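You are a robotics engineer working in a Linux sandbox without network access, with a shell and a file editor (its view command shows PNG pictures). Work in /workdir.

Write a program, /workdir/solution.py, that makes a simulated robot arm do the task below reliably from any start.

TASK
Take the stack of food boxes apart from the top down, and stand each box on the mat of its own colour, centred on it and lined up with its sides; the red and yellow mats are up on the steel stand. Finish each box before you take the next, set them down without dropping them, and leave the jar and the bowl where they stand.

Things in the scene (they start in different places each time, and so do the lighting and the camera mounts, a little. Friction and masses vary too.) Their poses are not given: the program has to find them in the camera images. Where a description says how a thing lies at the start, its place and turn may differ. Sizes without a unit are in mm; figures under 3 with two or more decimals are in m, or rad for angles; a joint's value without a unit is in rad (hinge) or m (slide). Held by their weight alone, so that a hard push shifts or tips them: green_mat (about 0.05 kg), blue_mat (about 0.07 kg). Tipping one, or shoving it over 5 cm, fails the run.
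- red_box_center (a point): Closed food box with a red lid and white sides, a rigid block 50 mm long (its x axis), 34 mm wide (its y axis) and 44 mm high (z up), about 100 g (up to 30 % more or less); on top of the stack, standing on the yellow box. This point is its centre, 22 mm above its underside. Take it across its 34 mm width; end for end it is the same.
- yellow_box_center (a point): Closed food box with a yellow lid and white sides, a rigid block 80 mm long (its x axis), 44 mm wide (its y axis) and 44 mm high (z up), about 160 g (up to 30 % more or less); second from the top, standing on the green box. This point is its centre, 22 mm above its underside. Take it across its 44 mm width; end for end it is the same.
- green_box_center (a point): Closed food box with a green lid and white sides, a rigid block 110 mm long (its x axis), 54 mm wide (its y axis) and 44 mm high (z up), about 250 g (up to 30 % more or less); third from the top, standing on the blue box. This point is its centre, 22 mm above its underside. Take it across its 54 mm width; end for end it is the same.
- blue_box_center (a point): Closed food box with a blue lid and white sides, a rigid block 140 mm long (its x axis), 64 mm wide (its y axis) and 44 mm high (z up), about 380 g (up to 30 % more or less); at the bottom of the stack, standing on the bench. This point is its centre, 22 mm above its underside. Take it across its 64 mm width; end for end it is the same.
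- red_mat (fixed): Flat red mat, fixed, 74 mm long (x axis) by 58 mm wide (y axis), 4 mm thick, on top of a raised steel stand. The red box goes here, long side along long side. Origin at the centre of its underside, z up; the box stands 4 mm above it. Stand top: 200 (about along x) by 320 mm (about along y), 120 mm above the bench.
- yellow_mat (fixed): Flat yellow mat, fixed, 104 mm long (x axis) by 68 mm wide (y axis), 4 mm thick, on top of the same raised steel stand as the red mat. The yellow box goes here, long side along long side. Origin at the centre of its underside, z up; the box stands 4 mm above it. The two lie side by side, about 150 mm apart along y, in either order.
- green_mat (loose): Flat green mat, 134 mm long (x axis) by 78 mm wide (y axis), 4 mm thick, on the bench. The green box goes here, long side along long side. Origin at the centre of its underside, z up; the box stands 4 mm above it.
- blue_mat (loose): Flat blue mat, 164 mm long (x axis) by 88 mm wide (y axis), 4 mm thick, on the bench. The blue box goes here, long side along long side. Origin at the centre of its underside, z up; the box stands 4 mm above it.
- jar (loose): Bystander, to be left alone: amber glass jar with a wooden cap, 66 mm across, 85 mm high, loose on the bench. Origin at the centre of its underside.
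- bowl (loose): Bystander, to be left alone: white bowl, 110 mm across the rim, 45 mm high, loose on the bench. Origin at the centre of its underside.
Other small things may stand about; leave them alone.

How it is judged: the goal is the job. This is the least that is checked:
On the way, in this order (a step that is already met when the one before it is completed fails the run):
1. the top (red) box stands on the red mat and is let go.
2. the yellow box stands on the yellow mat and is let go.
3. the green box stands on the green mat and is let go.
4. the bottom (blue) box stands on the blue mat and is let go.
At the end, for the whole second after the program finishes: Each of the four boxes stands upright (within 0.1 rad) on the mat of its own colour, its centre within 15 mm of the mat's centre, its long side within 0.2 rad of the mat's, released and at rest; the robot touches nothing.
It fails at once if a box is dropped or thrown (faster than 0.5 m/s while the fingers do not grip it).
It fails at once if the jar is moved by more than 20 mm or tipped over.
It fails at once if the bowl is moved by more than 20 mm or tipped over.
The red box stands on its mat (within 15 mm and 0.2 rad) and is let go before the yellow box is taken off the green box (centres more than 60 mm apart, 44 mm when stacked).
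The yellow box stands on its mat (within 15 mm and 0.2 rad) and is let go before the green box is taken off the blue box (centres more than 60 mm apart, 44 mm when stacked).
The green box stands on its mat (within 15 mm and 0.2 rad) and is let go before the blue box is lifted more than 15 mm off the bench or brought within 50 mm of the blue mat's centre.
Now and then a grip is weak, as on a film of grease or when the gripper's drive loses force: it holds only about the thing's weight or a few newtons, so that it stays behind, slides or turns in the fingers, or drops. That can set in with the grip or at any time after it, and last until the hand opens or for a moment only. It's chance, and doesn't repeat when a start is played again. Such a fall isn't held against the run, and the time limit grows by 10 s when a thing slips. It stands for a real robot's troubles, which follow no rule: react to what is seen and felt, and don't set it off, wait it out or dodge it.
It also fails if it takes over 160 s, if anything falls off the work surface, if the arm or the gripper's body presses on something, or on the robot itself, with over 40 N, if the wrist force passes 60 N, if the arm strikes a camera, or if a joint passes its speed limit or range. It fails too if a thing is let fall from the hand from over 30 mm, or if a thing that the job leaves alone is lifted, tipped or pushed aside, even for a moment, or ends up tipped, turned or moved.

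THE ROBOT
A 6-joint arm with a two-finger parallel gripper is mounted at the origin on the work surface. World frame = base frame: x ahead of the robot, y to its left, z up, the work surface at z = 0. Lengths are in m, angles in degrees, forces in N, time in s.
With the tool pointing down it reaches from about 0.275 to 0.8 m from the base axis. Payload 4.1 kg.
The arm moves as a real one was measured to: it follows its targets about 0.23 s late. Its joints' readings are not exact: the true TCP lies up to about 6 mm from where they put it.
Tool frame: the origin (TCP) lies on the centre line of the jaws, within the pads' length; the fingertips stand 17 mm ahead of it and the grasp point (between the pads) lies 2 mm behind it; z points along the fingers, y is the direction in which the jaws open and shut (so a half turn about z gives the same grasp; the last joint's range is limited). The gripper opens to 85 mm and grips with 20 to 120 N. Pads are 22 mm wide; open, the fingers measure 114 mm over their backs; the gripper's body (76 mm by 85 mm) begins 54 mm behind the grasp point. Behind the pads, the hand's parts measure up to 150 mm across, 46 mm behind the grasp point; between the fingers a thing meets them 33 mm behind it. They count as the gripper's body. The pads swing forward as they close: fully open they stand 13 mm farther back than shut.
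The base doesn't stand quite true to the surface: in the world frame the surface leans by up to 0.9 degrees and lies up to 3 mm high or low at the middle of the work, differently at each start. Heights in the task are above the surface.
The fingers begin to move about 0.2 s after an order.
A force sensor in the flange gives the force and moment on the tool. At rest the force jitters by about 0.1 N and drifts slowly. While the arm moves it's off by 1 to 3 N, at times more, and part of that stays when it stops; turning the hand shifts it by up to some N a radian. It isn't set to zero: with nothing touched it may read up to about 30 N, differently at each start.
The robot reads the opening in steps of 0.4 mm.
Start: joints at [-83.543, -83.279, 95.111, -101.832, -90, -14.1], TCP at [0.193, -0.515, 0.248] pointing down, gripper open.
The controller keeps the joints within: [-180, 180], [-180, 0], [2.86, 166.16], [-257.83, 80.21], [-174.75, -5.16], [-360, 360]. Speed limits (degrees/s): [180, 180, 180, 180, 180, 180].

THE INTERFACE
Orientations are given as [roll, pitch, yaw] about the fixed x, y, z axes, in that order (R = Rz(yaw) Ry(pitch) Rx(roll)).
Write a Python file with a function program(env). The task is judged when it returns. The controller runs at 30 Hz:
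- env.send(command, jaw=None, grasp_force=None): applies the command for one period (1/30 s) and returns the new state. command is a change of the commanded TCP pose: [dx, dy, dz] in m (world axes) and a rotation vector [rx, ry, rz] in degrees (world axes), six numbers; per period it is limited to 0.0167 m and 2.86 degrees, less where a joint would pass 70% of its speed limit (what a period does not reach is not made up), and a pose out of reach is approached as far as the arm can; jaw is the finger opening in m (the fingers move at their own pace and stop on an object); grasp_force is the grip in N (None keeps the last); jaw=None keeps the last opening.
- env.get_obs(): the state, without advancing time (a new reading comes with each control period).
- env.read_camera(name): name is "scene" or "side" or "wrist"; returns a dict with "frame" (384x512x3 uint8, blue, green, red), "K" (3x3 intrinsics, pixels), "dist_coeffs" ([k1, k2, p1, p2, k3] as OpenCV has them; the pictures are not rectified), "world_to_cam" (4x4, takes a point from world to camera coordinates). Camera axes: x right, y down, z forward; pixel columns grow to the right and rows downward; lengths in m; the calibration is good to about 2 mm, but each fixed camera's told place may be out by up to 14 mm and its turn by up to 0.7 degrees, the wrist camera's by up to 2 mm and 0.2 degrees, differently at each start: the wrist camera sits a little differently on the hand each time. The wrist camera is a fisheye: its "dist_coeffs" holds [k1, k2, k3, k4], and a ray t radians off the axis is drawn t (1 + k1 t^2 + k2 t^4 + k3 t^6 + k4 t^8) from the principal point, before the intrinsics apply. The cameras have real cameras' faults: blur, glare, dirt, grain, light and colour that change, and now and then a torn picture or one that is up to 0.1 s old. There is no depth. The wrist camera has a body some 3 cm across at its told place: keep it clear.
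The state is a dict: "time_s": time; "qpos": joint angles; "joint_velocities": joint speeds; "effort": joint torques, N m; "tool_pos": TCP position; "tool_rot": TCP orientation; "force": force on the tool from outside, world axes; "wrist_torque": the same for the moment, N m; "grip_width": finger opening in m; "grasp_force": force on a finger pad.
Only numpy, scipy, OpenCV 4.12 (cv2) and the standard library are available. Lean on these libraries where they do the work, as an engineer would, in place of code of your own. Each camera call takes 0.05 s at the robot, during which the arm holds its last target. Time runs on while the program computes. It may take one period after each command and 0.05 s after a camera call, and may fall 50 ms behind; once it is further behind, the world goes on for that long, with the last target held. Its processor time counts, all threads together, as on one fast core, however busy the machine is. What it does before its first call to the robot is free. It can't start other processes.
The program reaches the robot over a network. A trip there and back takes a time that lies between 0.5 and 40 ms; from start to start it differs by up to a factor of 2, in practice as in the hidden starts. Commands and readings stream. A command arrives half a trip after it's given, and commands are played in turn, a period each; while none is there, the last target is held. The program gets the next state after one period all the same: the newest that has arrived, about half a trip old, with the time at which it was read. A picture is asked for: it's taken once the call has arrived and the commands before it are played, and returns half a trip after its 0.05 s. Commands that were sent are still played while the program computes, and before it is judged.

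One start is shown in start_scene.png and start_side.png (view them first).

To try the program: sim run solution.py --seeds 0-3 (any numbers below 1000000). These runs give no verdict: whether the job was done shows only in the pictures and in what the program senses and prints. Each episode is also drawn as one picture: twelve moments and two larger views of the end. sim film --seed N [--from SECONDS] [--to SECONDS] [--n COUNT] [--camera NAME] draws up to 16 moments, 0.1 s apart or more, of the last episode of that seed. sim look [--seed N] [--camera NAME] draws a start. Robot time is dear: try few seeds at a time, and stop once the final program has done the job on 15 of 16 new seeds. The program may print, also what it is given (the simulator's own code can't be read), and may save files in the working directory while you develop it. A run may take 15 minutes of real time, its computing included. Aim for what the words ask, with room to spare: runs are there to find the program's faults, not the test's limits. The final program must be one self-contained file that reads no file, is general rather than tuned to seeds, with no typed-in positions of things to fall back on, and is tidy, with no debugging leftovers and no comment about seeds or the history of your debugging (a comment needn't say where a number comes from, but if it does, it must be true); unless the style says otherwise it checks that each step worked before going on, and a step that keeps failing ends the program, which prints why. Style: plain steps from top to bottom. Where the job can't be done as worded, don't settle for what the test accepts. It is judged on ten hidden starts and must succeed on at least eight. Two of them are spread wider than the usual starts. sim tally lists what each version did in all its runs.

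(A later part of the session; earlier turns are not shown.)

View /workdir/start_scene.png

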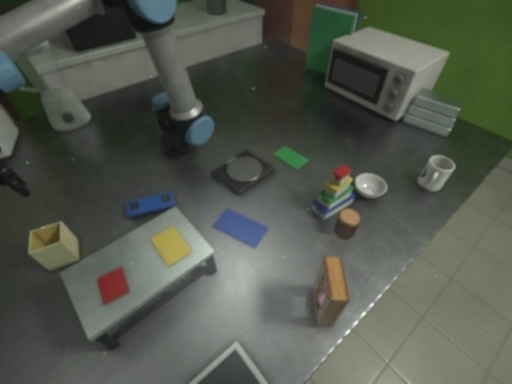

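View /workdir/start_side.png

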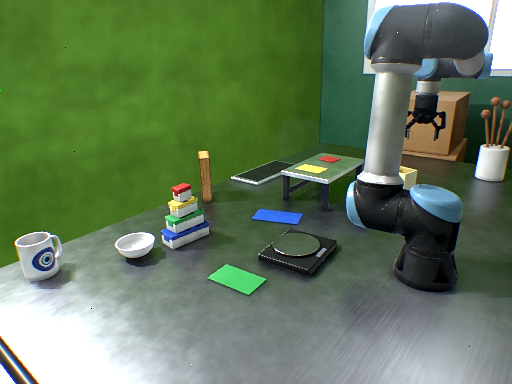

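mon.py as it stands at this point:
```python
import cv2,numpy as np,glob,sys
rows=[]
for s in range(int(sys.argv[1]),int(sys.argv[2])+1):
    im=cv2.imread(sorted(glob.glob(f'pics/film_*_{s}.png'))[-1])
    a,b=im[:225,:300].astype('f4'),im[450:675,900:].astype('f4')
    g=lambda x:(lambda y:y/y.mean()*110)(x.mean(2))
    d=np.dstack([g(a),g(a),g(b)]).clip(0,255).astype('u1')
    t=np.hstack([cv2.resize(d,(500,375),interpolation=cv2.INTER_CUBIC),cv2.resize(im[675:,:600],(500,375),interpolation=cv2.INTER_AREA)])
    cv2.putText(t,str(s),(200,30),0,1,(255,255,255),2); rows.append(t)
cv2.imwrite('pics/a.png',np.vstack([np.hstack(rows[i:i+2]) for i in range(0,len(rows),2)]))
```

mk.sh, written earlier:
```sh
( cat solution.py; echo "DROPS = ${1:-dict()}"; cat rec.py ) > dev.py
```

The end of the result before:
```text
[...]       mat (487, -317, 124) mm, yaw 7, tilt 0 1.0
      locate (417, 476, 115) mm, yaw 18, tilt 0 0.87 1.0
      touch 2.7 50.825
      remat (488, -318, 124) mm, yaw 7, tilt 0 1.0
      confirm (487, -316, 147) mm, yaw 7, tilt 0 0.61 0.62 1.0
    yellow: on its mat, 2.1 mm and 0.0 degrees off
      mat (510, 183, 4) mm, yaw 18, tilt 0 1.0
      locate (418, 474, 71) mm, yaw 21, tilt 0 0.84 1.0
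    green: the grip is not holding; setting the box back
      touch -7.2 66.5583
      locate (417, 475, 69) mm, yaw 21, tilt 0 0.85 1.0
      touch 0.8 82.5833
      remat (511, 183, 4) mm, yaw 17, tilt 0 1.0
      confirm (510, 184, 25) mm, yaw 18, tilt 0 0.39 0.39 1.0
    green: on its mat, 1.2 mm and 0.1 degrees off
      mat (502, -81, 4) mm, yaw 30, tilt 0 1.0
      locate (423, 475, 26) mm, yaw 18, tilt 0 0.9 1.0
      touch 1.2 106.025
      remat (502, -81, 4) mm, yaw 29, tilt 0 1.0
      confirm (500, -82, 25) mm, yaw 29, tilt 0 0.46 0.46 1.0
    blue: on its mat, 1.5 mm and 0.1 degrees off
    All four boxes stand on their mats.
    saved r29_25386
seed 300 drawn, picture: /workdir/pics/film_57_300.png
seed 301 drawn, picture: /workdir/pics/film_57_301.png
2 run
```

```bash
cd /workdir && sh mk.sh "{2:0.29,'stop':'green'}" && sim run dev.py --seeds 300 2>&1 | grep -v -e '  hand' -e '  plan' -e '  aim' | cut -c1-220; sh mk.sh
```

```text
seed 300: ran (62.87 s, 1.29 s of it while the program computed)
  peaks (forces smoothed over 0.04 s; joint_speed as a share of its limit): {'wrist_N': 11.34, 'joint_speed': 0.44}
  printed:
    {'red mat': ('(502, -446, 124) mm, yaw 6, tilt 0', 0.85), 'yellow mat': ('(522, -290, 124) mm, yaw 174, tilt 0', 0.85), 'green mat': ('(382, 362, 4) mm, yaw 30, tilt 0', 0.85), 'blue mat': ('(550, 274, 4) mm, yaw 18,
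      mat (501, -445, 125) mm, yaw 5, tilt 0 1.0
      locate (619, 30, 154) mm, yaw 13, tilt 0 0.8 1.0
      touch 1.2 24.075
      remat (500, -447, 125) mm, yaw 4, tilt 0 1.0
      confirm (500, -448, 147) mm, yaw 4, tilt 0 0.68 0.69 1.0
    red: on its mat, 1.6 mm and 0.1 degrees off
      mat (522, -289, 126) mm, yaw 175, tilt 0 1.0
      locate (621, 29, 114) mm, yaw 14, tilt 0 0.84 0.89
    STAGED DROP
    yellow: the box has fallen
    (525, -282, 190) mm, yaw -4, tilt 180 39.3583
      remat (522, -287, 126) mm, yaw 175, tilt 0 1.0
      confirm (509, -282, 148) mm, yaw 173, tilt 0 -0.58 0.16 0.19
      remat (497, -277, 126) mm, yaw 85, tilt 0 0.8148148148148148
      confirm (534, -276, 147) mm, yaw 175, tilt 0 -0.97 0.41 0.68
    yellow: the box doesn't seem to stand well
      locate (525, -247, 149) mm, yaw 10, tilt 0 0.11 0.5
      locate (529, -242, 147) mm, yaw 0, tilt 0 0.46 0.68
      touch 2.9 58.2667
      remat (521, -287, 126) mm, yaw 175, tilt 0 1.0
      confirm (520, -290, 146) mm, yaw 175, tilt 0 0.54 0.55 0.91
    yellow: on its mat, 3.5 mm and 0.4 degrees off
    Stopped: test over
    saved r30_5545
seed 300 drawn, picture: /workdir/pics/film_58_300.png
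1 run
```

View /workdir/pics/film_58_300.png

```bash
cd /workdir && md5sum solution.py && sim run solution.py --seeds 400-407 2>&1 | cut -c1-200
```

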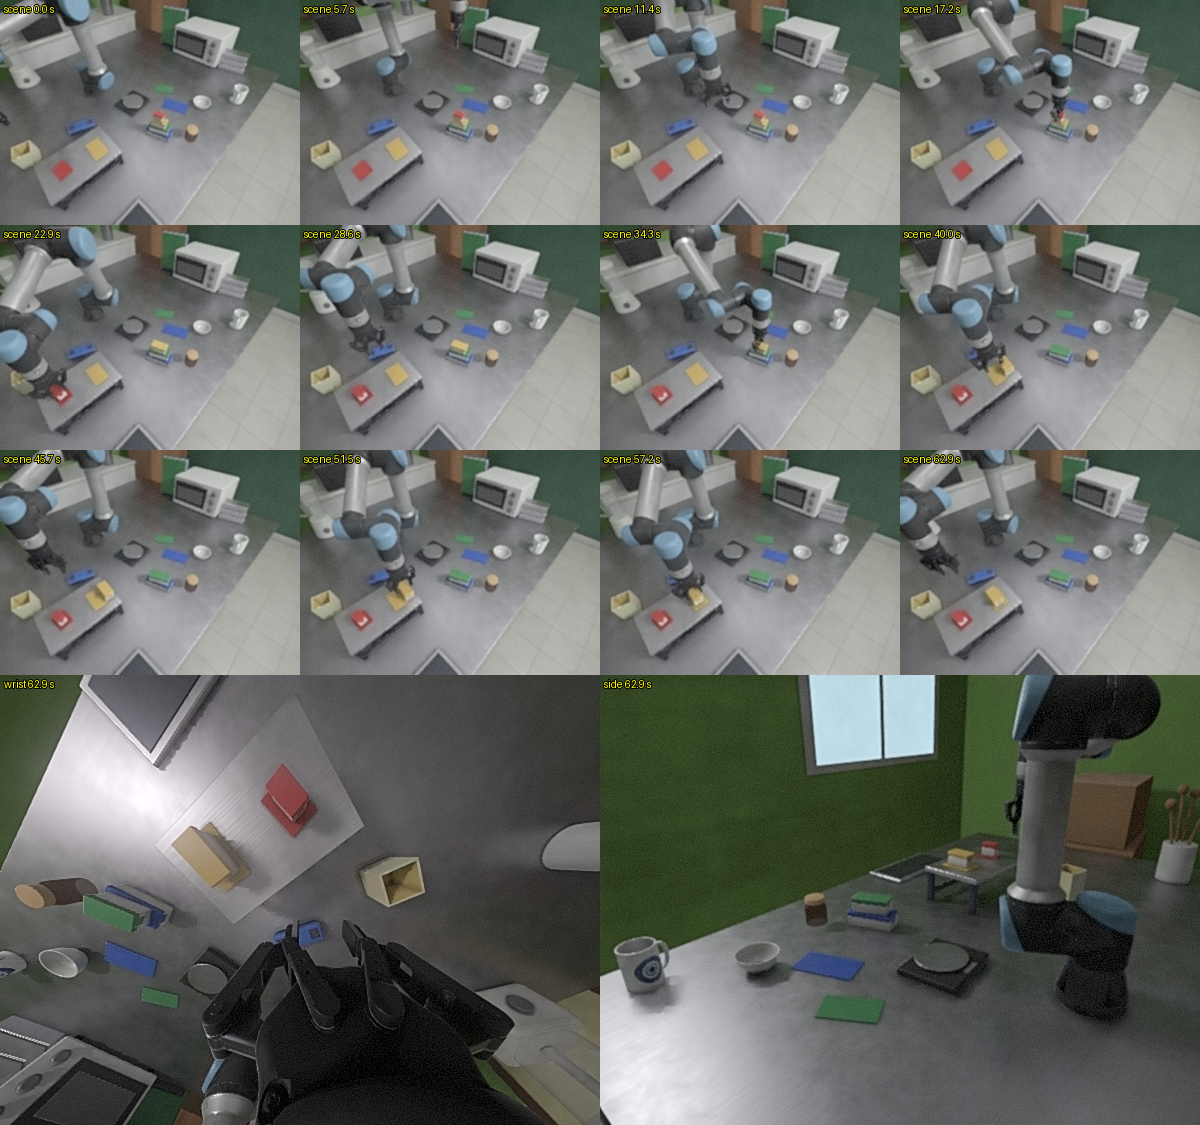

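```text
0094720dc8c5cbbda7798038914dac70  solution.py
seed 400: ran (89.5 s, 0.91 s of it while the program computed)
  peaks (forces smoothed over 0.04 s; joint_speed as a share of its limit): {'wrist_N': 17.88, 'joint_speed': 0.53}
  printed:
    red: on its mat, 2.1 mm and 0.2 degrees off
    yellow: on its mat, 1.9 mm and 0.5 degrees off
    green: on its mat, 1.4 mm and 0.1 degrees off
    blue: on its mat, 2.3 mm and 0.2 degrees off
    All four boxes stand on their mats.
seed 401: ran (87.27 s, 0.84 s of it while the program computed)
  peaks (forces smoothed over 0.04 s; joint_speed as a share of its limit): {'wrist_N': 16.41, 'joint_speed': 0.48}
  printed:
    red: on its mat, 0.6 mm and 0.9 degrees off
    yellow: on its mat, 3.5 mm and 0.2 degrees off
    green: on its mat, 1.5 mm and 0.2 degrees off
    blue: on its mat, 2.5 mm and 0.2 degrees off
    All four boxes stand on their mats.
seed 402: ran (91.96 s, 1.19 s of it while the program computed)
  peaks (forces smoothed over 0.04 s; joint_speed as a share of its limit): {'wrist_N': 14.89, 'joint_speed': 0.46}
  printed:
    red: on its mat, 1.2 mm and 0.1 degrees off
    yellow: on its mat, 1.6 mm and 0.7 degrees off
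    green: on its mat, 1.2 mm and 0.4 degrees off
    blue: on its mat, 1.7 mm and 0.4 degrees off
    All four boxes stand on their mats.
seed 403: ran (90.52 s, 0.89 s of it while the program computed)
  peaks (forces smoothed over 0.04 s; joint_speed as a share of its limit): {'wrist_N': 15.42, 'joint_speed': 0.42}
  printed:
    red: on its mat, 2.4 mm and 0.0 degrees off
    yellow: on its mat, 0.6 mm and 0.1 degrees off
    green: on its mat, 2.3 mm and 0.2 degrees off
    blue: on its mat, 2.0 mm and 0.3 degrees off
    All four boxes stand on their mats.
seed 404: ran (99.25 s, 1.21 s of it while the program computed)
  peaks (forces smoothed over 0.04 s; joint_speed as a share of its limit): {'wrist_N': 15.34, 'joint_speed': 0.38}
  printed:
    red: on its mat, 3.2 mm and 0.5 degrees off
    yellow: the grip is not holding; setting the box back
    yellow: on its mat, 1.1 mm and 0.1 degrees off
    green: on its mat, 2.6 mm and 0.3 degrees off
    blue: on its mat, 2.9 mm and 0.3 degrees off
    All four boxes stand on their mats.
seed 405: ran (95.77 s, 1.77 s of it while the program computed)
  peaks (forces smoothed over 0.04 s; joint_speed as a share of its limit): {'wrist_N': 15.71, 'joint_speed': 0.5}
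  printed:
    red: on its mat, 2.1 mm and 0.3 degrees off
    yellow: on its mat, 2.0 mm and 0.2 degrees off
    green: on its mat, 1.8 mm and 0.4 degrees off
    blue: on its mat, 1.8 mm and 0.3 degrees off
    All four boxes stand on their mats.
seed 406: ran (94.19 s, 1.53 s of it while the program computed)
  peaks (forces smoothed over 0.04 s; joint_speed as a share of its limit): {'wrist_N': 14.98, 'joint_speed': 0.42}
  printed:
    red: on its mat, 1.9 mm and 0.2 degrees off
    yellow: on its mat, 2.6 mm and 0.2 degrees off
    green: on its mat, 3.2 mm and 0.1 degrees off
    blue: on its mat, 3.2 mm and 0.4 degrees off
    All four boxes stand on their mats.
seed 407: ran (96.34 s, 1.48 s of it while the program computed)
  peaks (forces smoothed over 0.04 s; joint_speed as a share of its limit): {'wrist_N': 14.39, 'joint_speed': 0.51}
  printed:
    red: on its mat, 0.5 mm and 0.7 degrees off
    yellow: on its mat, 1.1 mm and 0.0 degrees off
    green: on its mat, 2.0 mm and 0.7 degrees off
    blue: on its mat, 1.7 mm and 0.4 degrees off
    All four boxes stand on their mats.
seed 400 drawn, picture: /workdir/pics/film_66_400.png
seed 401 drawn, picture: /workdir/pics/film_66_401.png
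seed 402 drawn, picture: /workdir/pics/film_66_402.png
seed 403 drawn, picture: /workdir/pics/film_66_403.png
seed 404 drawn, picture: /workdir/pics/film_66_404.png
seed 405 drawn, picture: /workdir/pics/film_66_405.png
seed 406 drawn, picture: /workdir/pics/film_66_406.png
seed 407 drawn, picture: /workdir/pics/film_66_407.png
8 run
```

```bash
cd /workdir && sim run solution.py --seeds 408-415 2>&1 | cut -c1-200 | grep -v drawn; sim tally | tail -4; python3 mon.py 400 407 && cp pics/a.png pics/a1.png; python3 mon.py 408 415
```

```text
seed 408: ran (89.43 s, 0.91 s of it while the program computed)
  peaks (forces smoothed over 0.04 s; joint_speed as a share of its limit): {'wrist_N': 22.87, 'joint_speed': 0.5}
  printed:
    red: on its mat, 1.6 mm and 0.3 degrees off
    yellow: on its mat, 2.3 mm and 0.3 degrees off
    green: on its mat, 1.6 mm and 0.2 degrees off
    blue: on its mat, 2.8 mm and 0.7 degrees off
    All four boxes stand on their mats.
seed 409: ran (88.39 s, 1.15 s of it while the program computed)
  peaks (forces smoothed over 0.04 s; joint_speed as a share of its limit): {'wrist_N': 16.16, 'joint_speed': 0.45}
  printed:
    red: on its mat, 1.1 mm and 0.1 degrees off
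    yellow: on its mat, 1.0 mm and 0.0 degrees off
    green: on its mat, 1.6 mm and 0.2 degrees off
    blue: on its mat, 2.1 mm and 0.4 degrees off
    All four boxes stand on their mats.
seed 410: ran (91.94 s, 1.14 s of it while the program computed)
  peaks (forces smoothed over 0.04 s; joint_speed as a share of its limit): {'wrist_N': 14.18, 'joint_speed': 0.41}
  printed:
    red: on its mat, 3.2 mm and 0.2 degrees off
    yellow: on its mat, 1.2 mm and 0.1 degrees off
    green: on its mat, 1.6 mm and 0.2 degrees off
    blue: on its mat, 2.2 mm and 0.0 degrees off
    All four boxes stand on their mats.
seed 411: ran (89.22 s, 0.98 s of it while the program computed)
  peaks (forces smoothed over 0.04 s; joint_speed as a share of its limit): {'wrist_N': 15.04, 'joint_speed': 0.41}
  printed:
    red: on its mat, 0.6 mm and 0.7 degrees off
    yellow: on its mat, 1.3 mm and 0.3 degrees off
    green: on its mat, 1.1 mm and 0.4 degrees off
    blue: on its mat, 1.7 mm and 0.3 degrees off
    All four boxes stand on their mats.
seed 412: ran (85.83 s, 1.2 s of it while the program computed)
  peaks (forces smoothed over 0.04 s; joint_speed as a share of its limit): {'wrist_N': 19.9, 'joint_speed': 0.49}
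  printed:
    red: on its mat, 0.2 mm and 0.2 degrees off
    yellow: on its mat, 1.9 mm and 0.5 degrees off
    green: on its mat, 3.0 mm and 0.5 degrees off
    blue: on its mat, 1.8 mm and 0.3 degrees off
    All four boxes stand on their mats.
seed 413: ran (94.88 s, 1.11 s of it while the program computed)
  peaks (forces smoothed over 0.04 s; joint_speed as a share of its limit): {'wrist_N': 12.83, 'joint_speed': 0.38}
  printed:
    red: on its mat, 1.1 mm and 0.1 degrees off
    yellow: on its mat, 1.3 mm and 0.4 degrees off
    green: on its mat, 1.4 mm and 0.8 degrees off
    blue: on its mat, 0.6 mm and 0.2 degrees off
    All four boxes stand on their mats.
seed 414: ran (90.5 s, 1.41 s of it while the program computed)
  peaks (forces smoothed over 0.04 s; joint_speed as a share of its limit): {'wrist_N': 15.78, 'joint_speed': 0.41}
  printed:
    red: on its mat, 0.8 mm and 0.5 degrees off
    yellow: on its mat, 1.7 mm and 0.0 degrees off
    green: on its mat, 0.4 mm and 0.0 degrees off
    blue: on its mat, 1.0 mm and 0.2 degrees off
    All four boxes stand on their mats.
seed 415: ran (92.77 s, 1.24 s of it while the program computed)
  peaks (forces smoothed over 0.04 s; joint_speed as a share of its limit): {'wrist_N': 15.14, 'joint_speed': 0.39}
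  printed:
    red: on its mat, 0.8 mm and 0.1 degrees off
    yellow: on its mat, 1.6 mm and 0.5 degrees off
    green: on its mat, 0.6 mm and 0.6 degrees off
    blue: on its mat, 1.4 mm and 0.2 degrees off
    All four boxes stand on their mats.
8 run
version 17, dev.py: 1 runs, on seeds 300; peak wrist force 11 N, highest fall 0 mm, largest shift of a thing to be left alone 0 mm
version 18, dev.py: 2 runs, on seeds 300-301; peak wrist force 18 N, highest fall 0 mm, largest shift of a thing to be left alone 0 mm
version 19, dev.py: 1 runs, on seeds 300; peak wrist force 11 N, highest fall 20 mm, largest shift of a thing to be left alone 0 mm
version 20, solution.py as it stands: 16 runs, on seeds 400-415; peak wrist force 23 N, highest fall 0 mm, largest shift of a thing to be left alone 0 mm
```

View /workdir/pics/a1.png

View /workdir/pics/a.png

```bash
cd /workdir && md5sum solution.py; grep -n -i -E 'dbg|seed|open\(|pickle' solution.py; wc -l solution.py; sim tally | head -3
```

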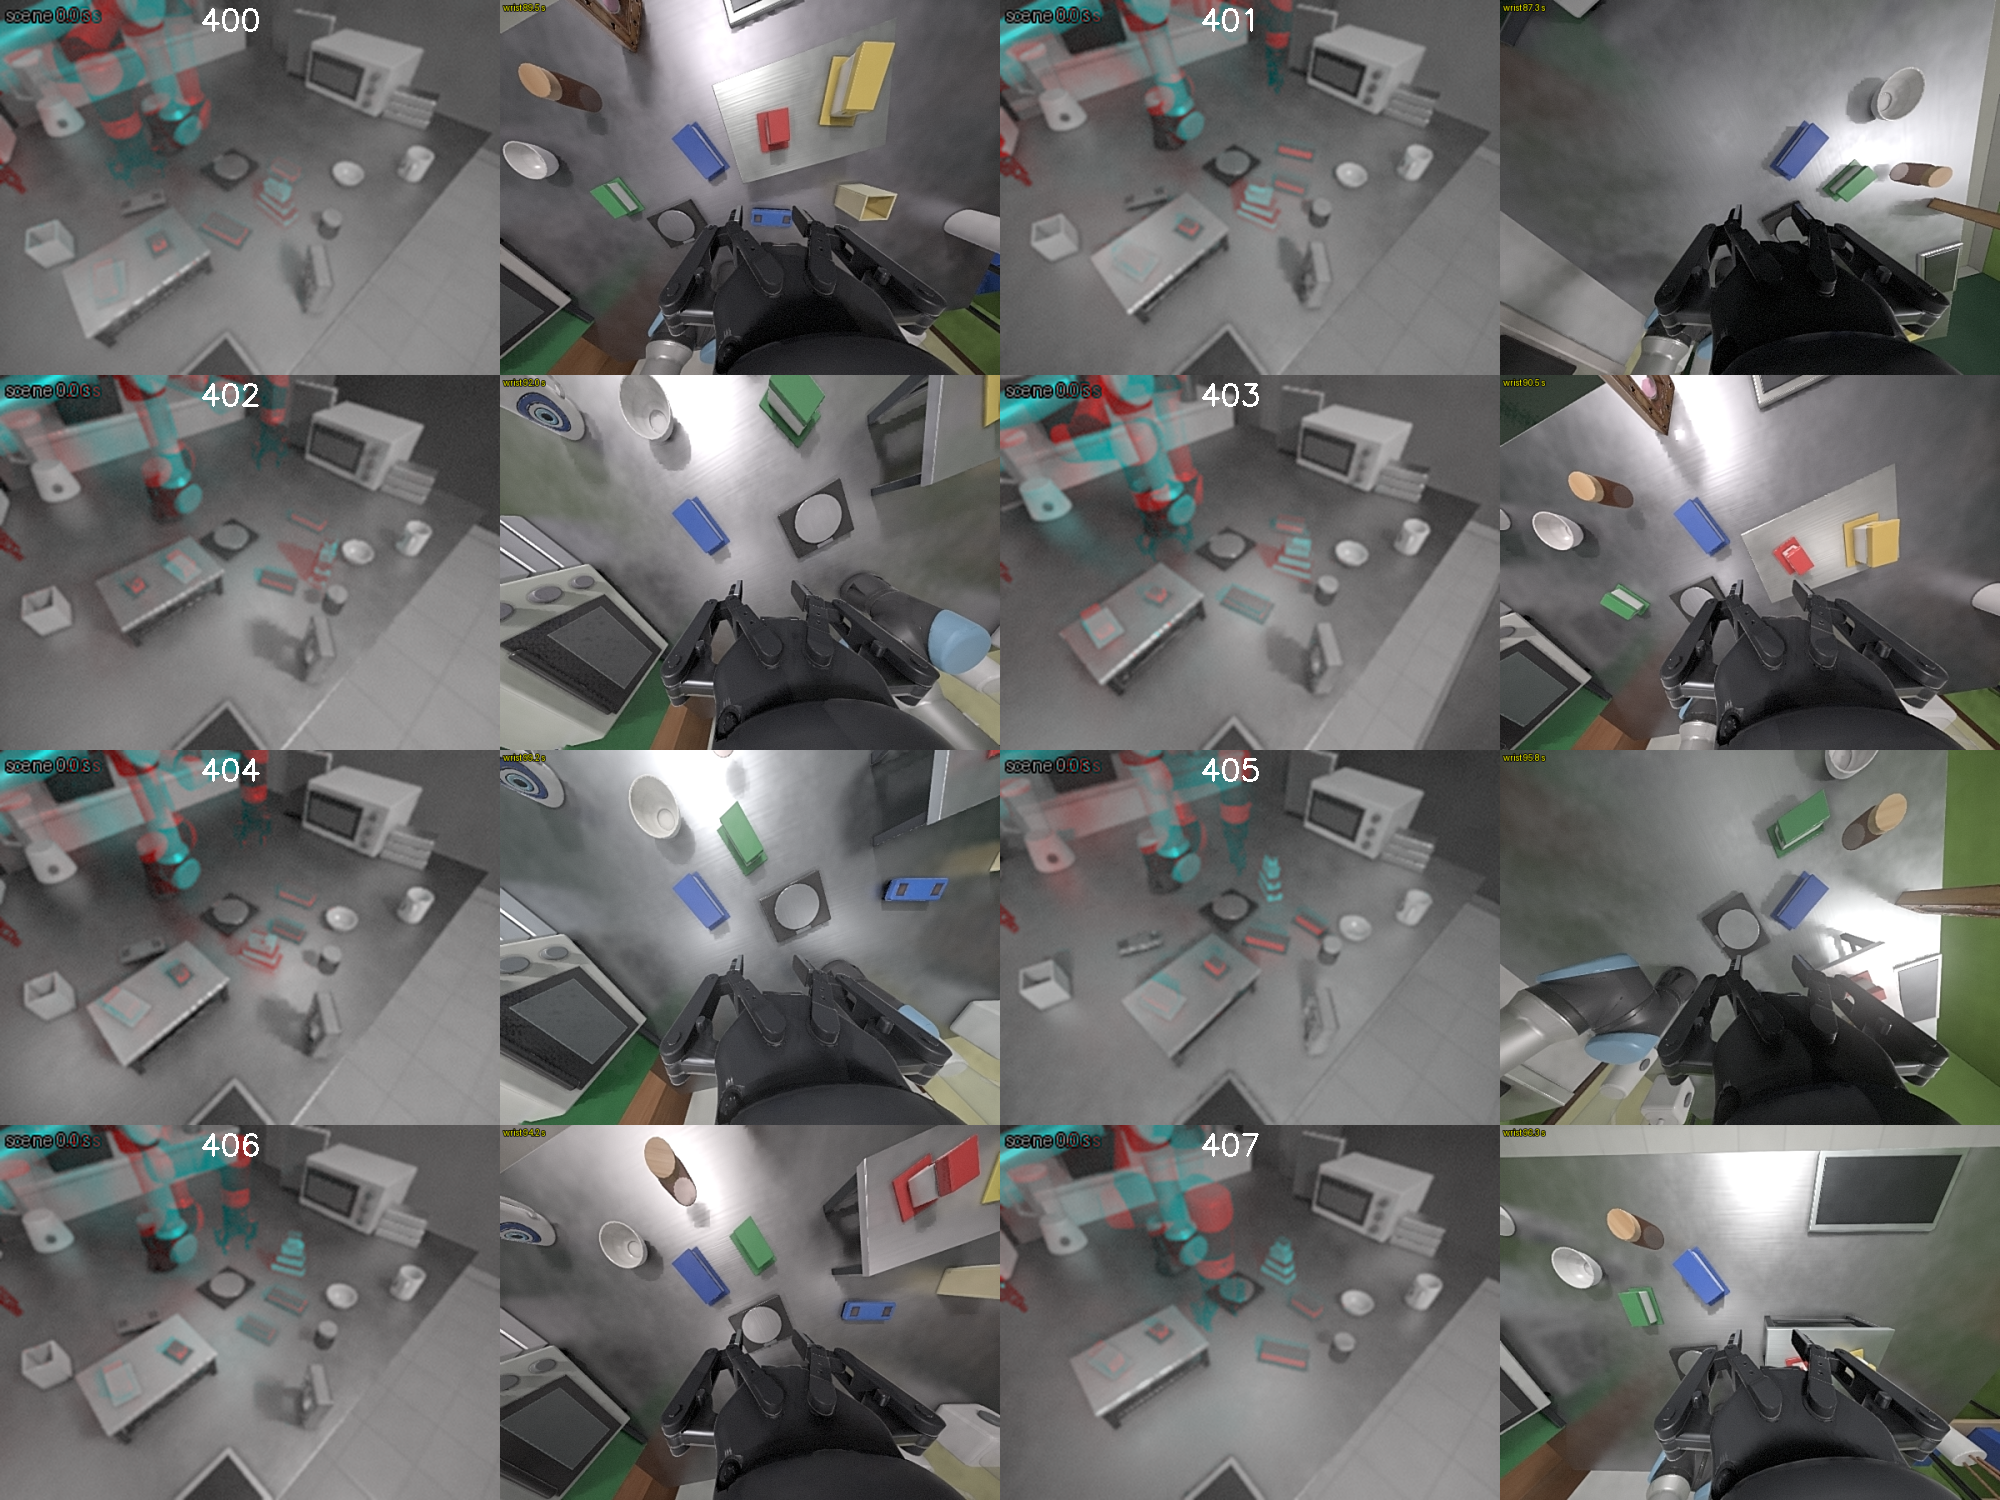

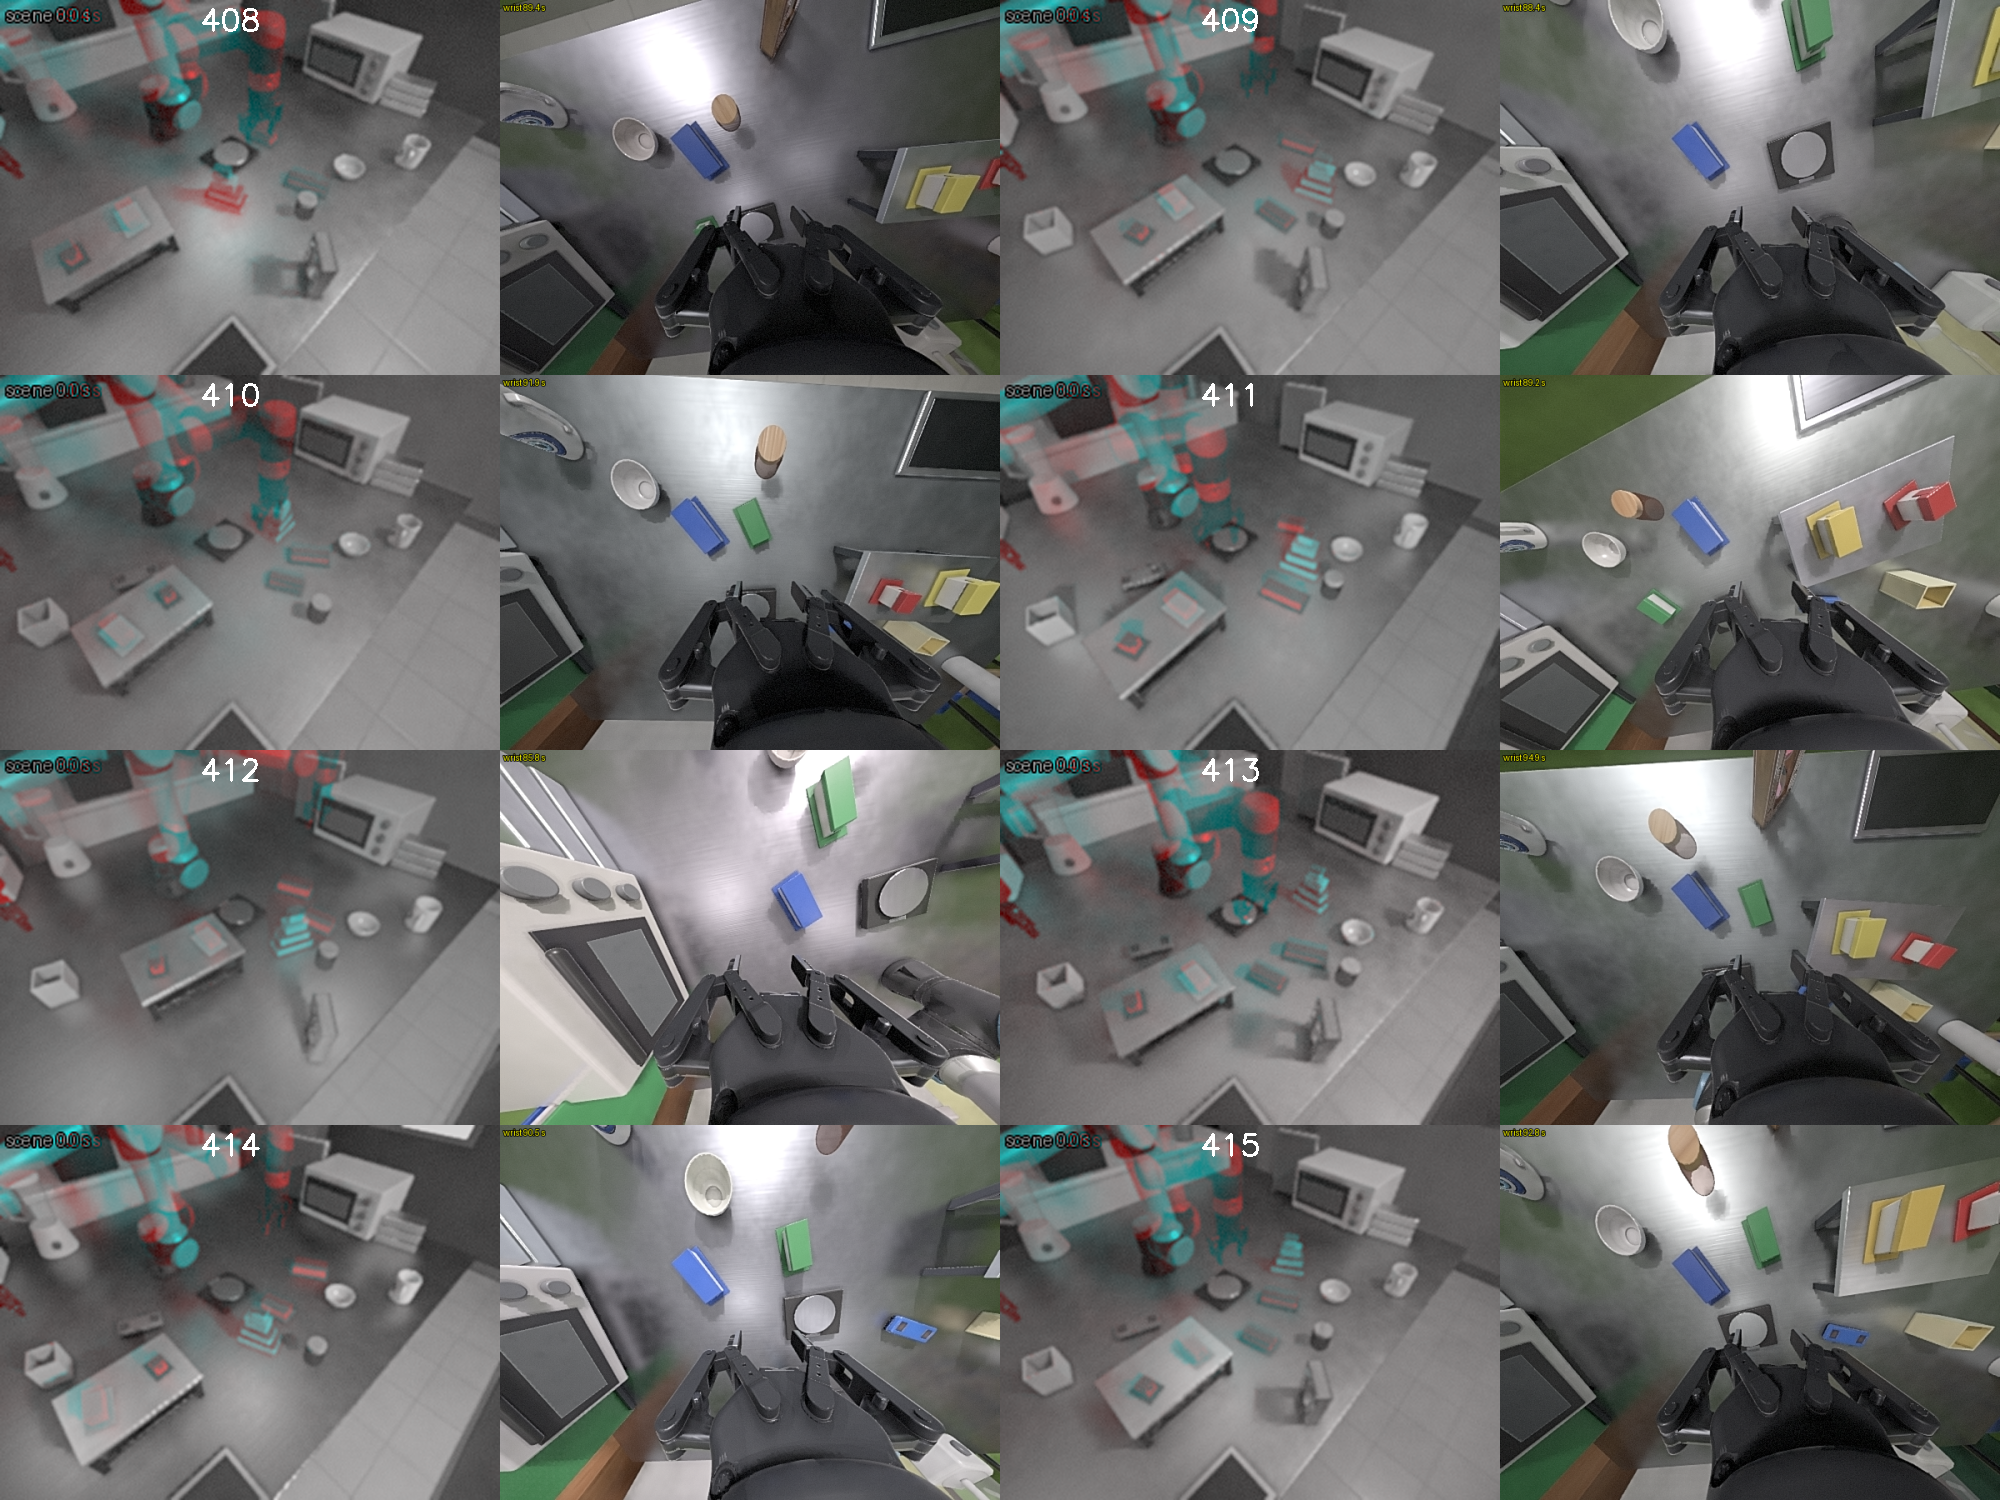

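```text
0094720dc8c5cbbda7798038914dac70  solution.py
411:                                  maxiter=45, tol=0.002, mutation=(0.4, 0.9), recombination=0.9, seed=rng,
992 solution.py
versions 1-8: 14 runs
version 9, dev.py: 3 runs, on seeds 9-11; peak wrist force 16 N, highest fall 132 mm, largest shift of a thing to be left alone 19 mm
version 10, dev.py: 1 runs, on seeds 12; peak wrist force 14 N, highest fall 127 mm, largest shift of a thing to be left alone 0 mm
```

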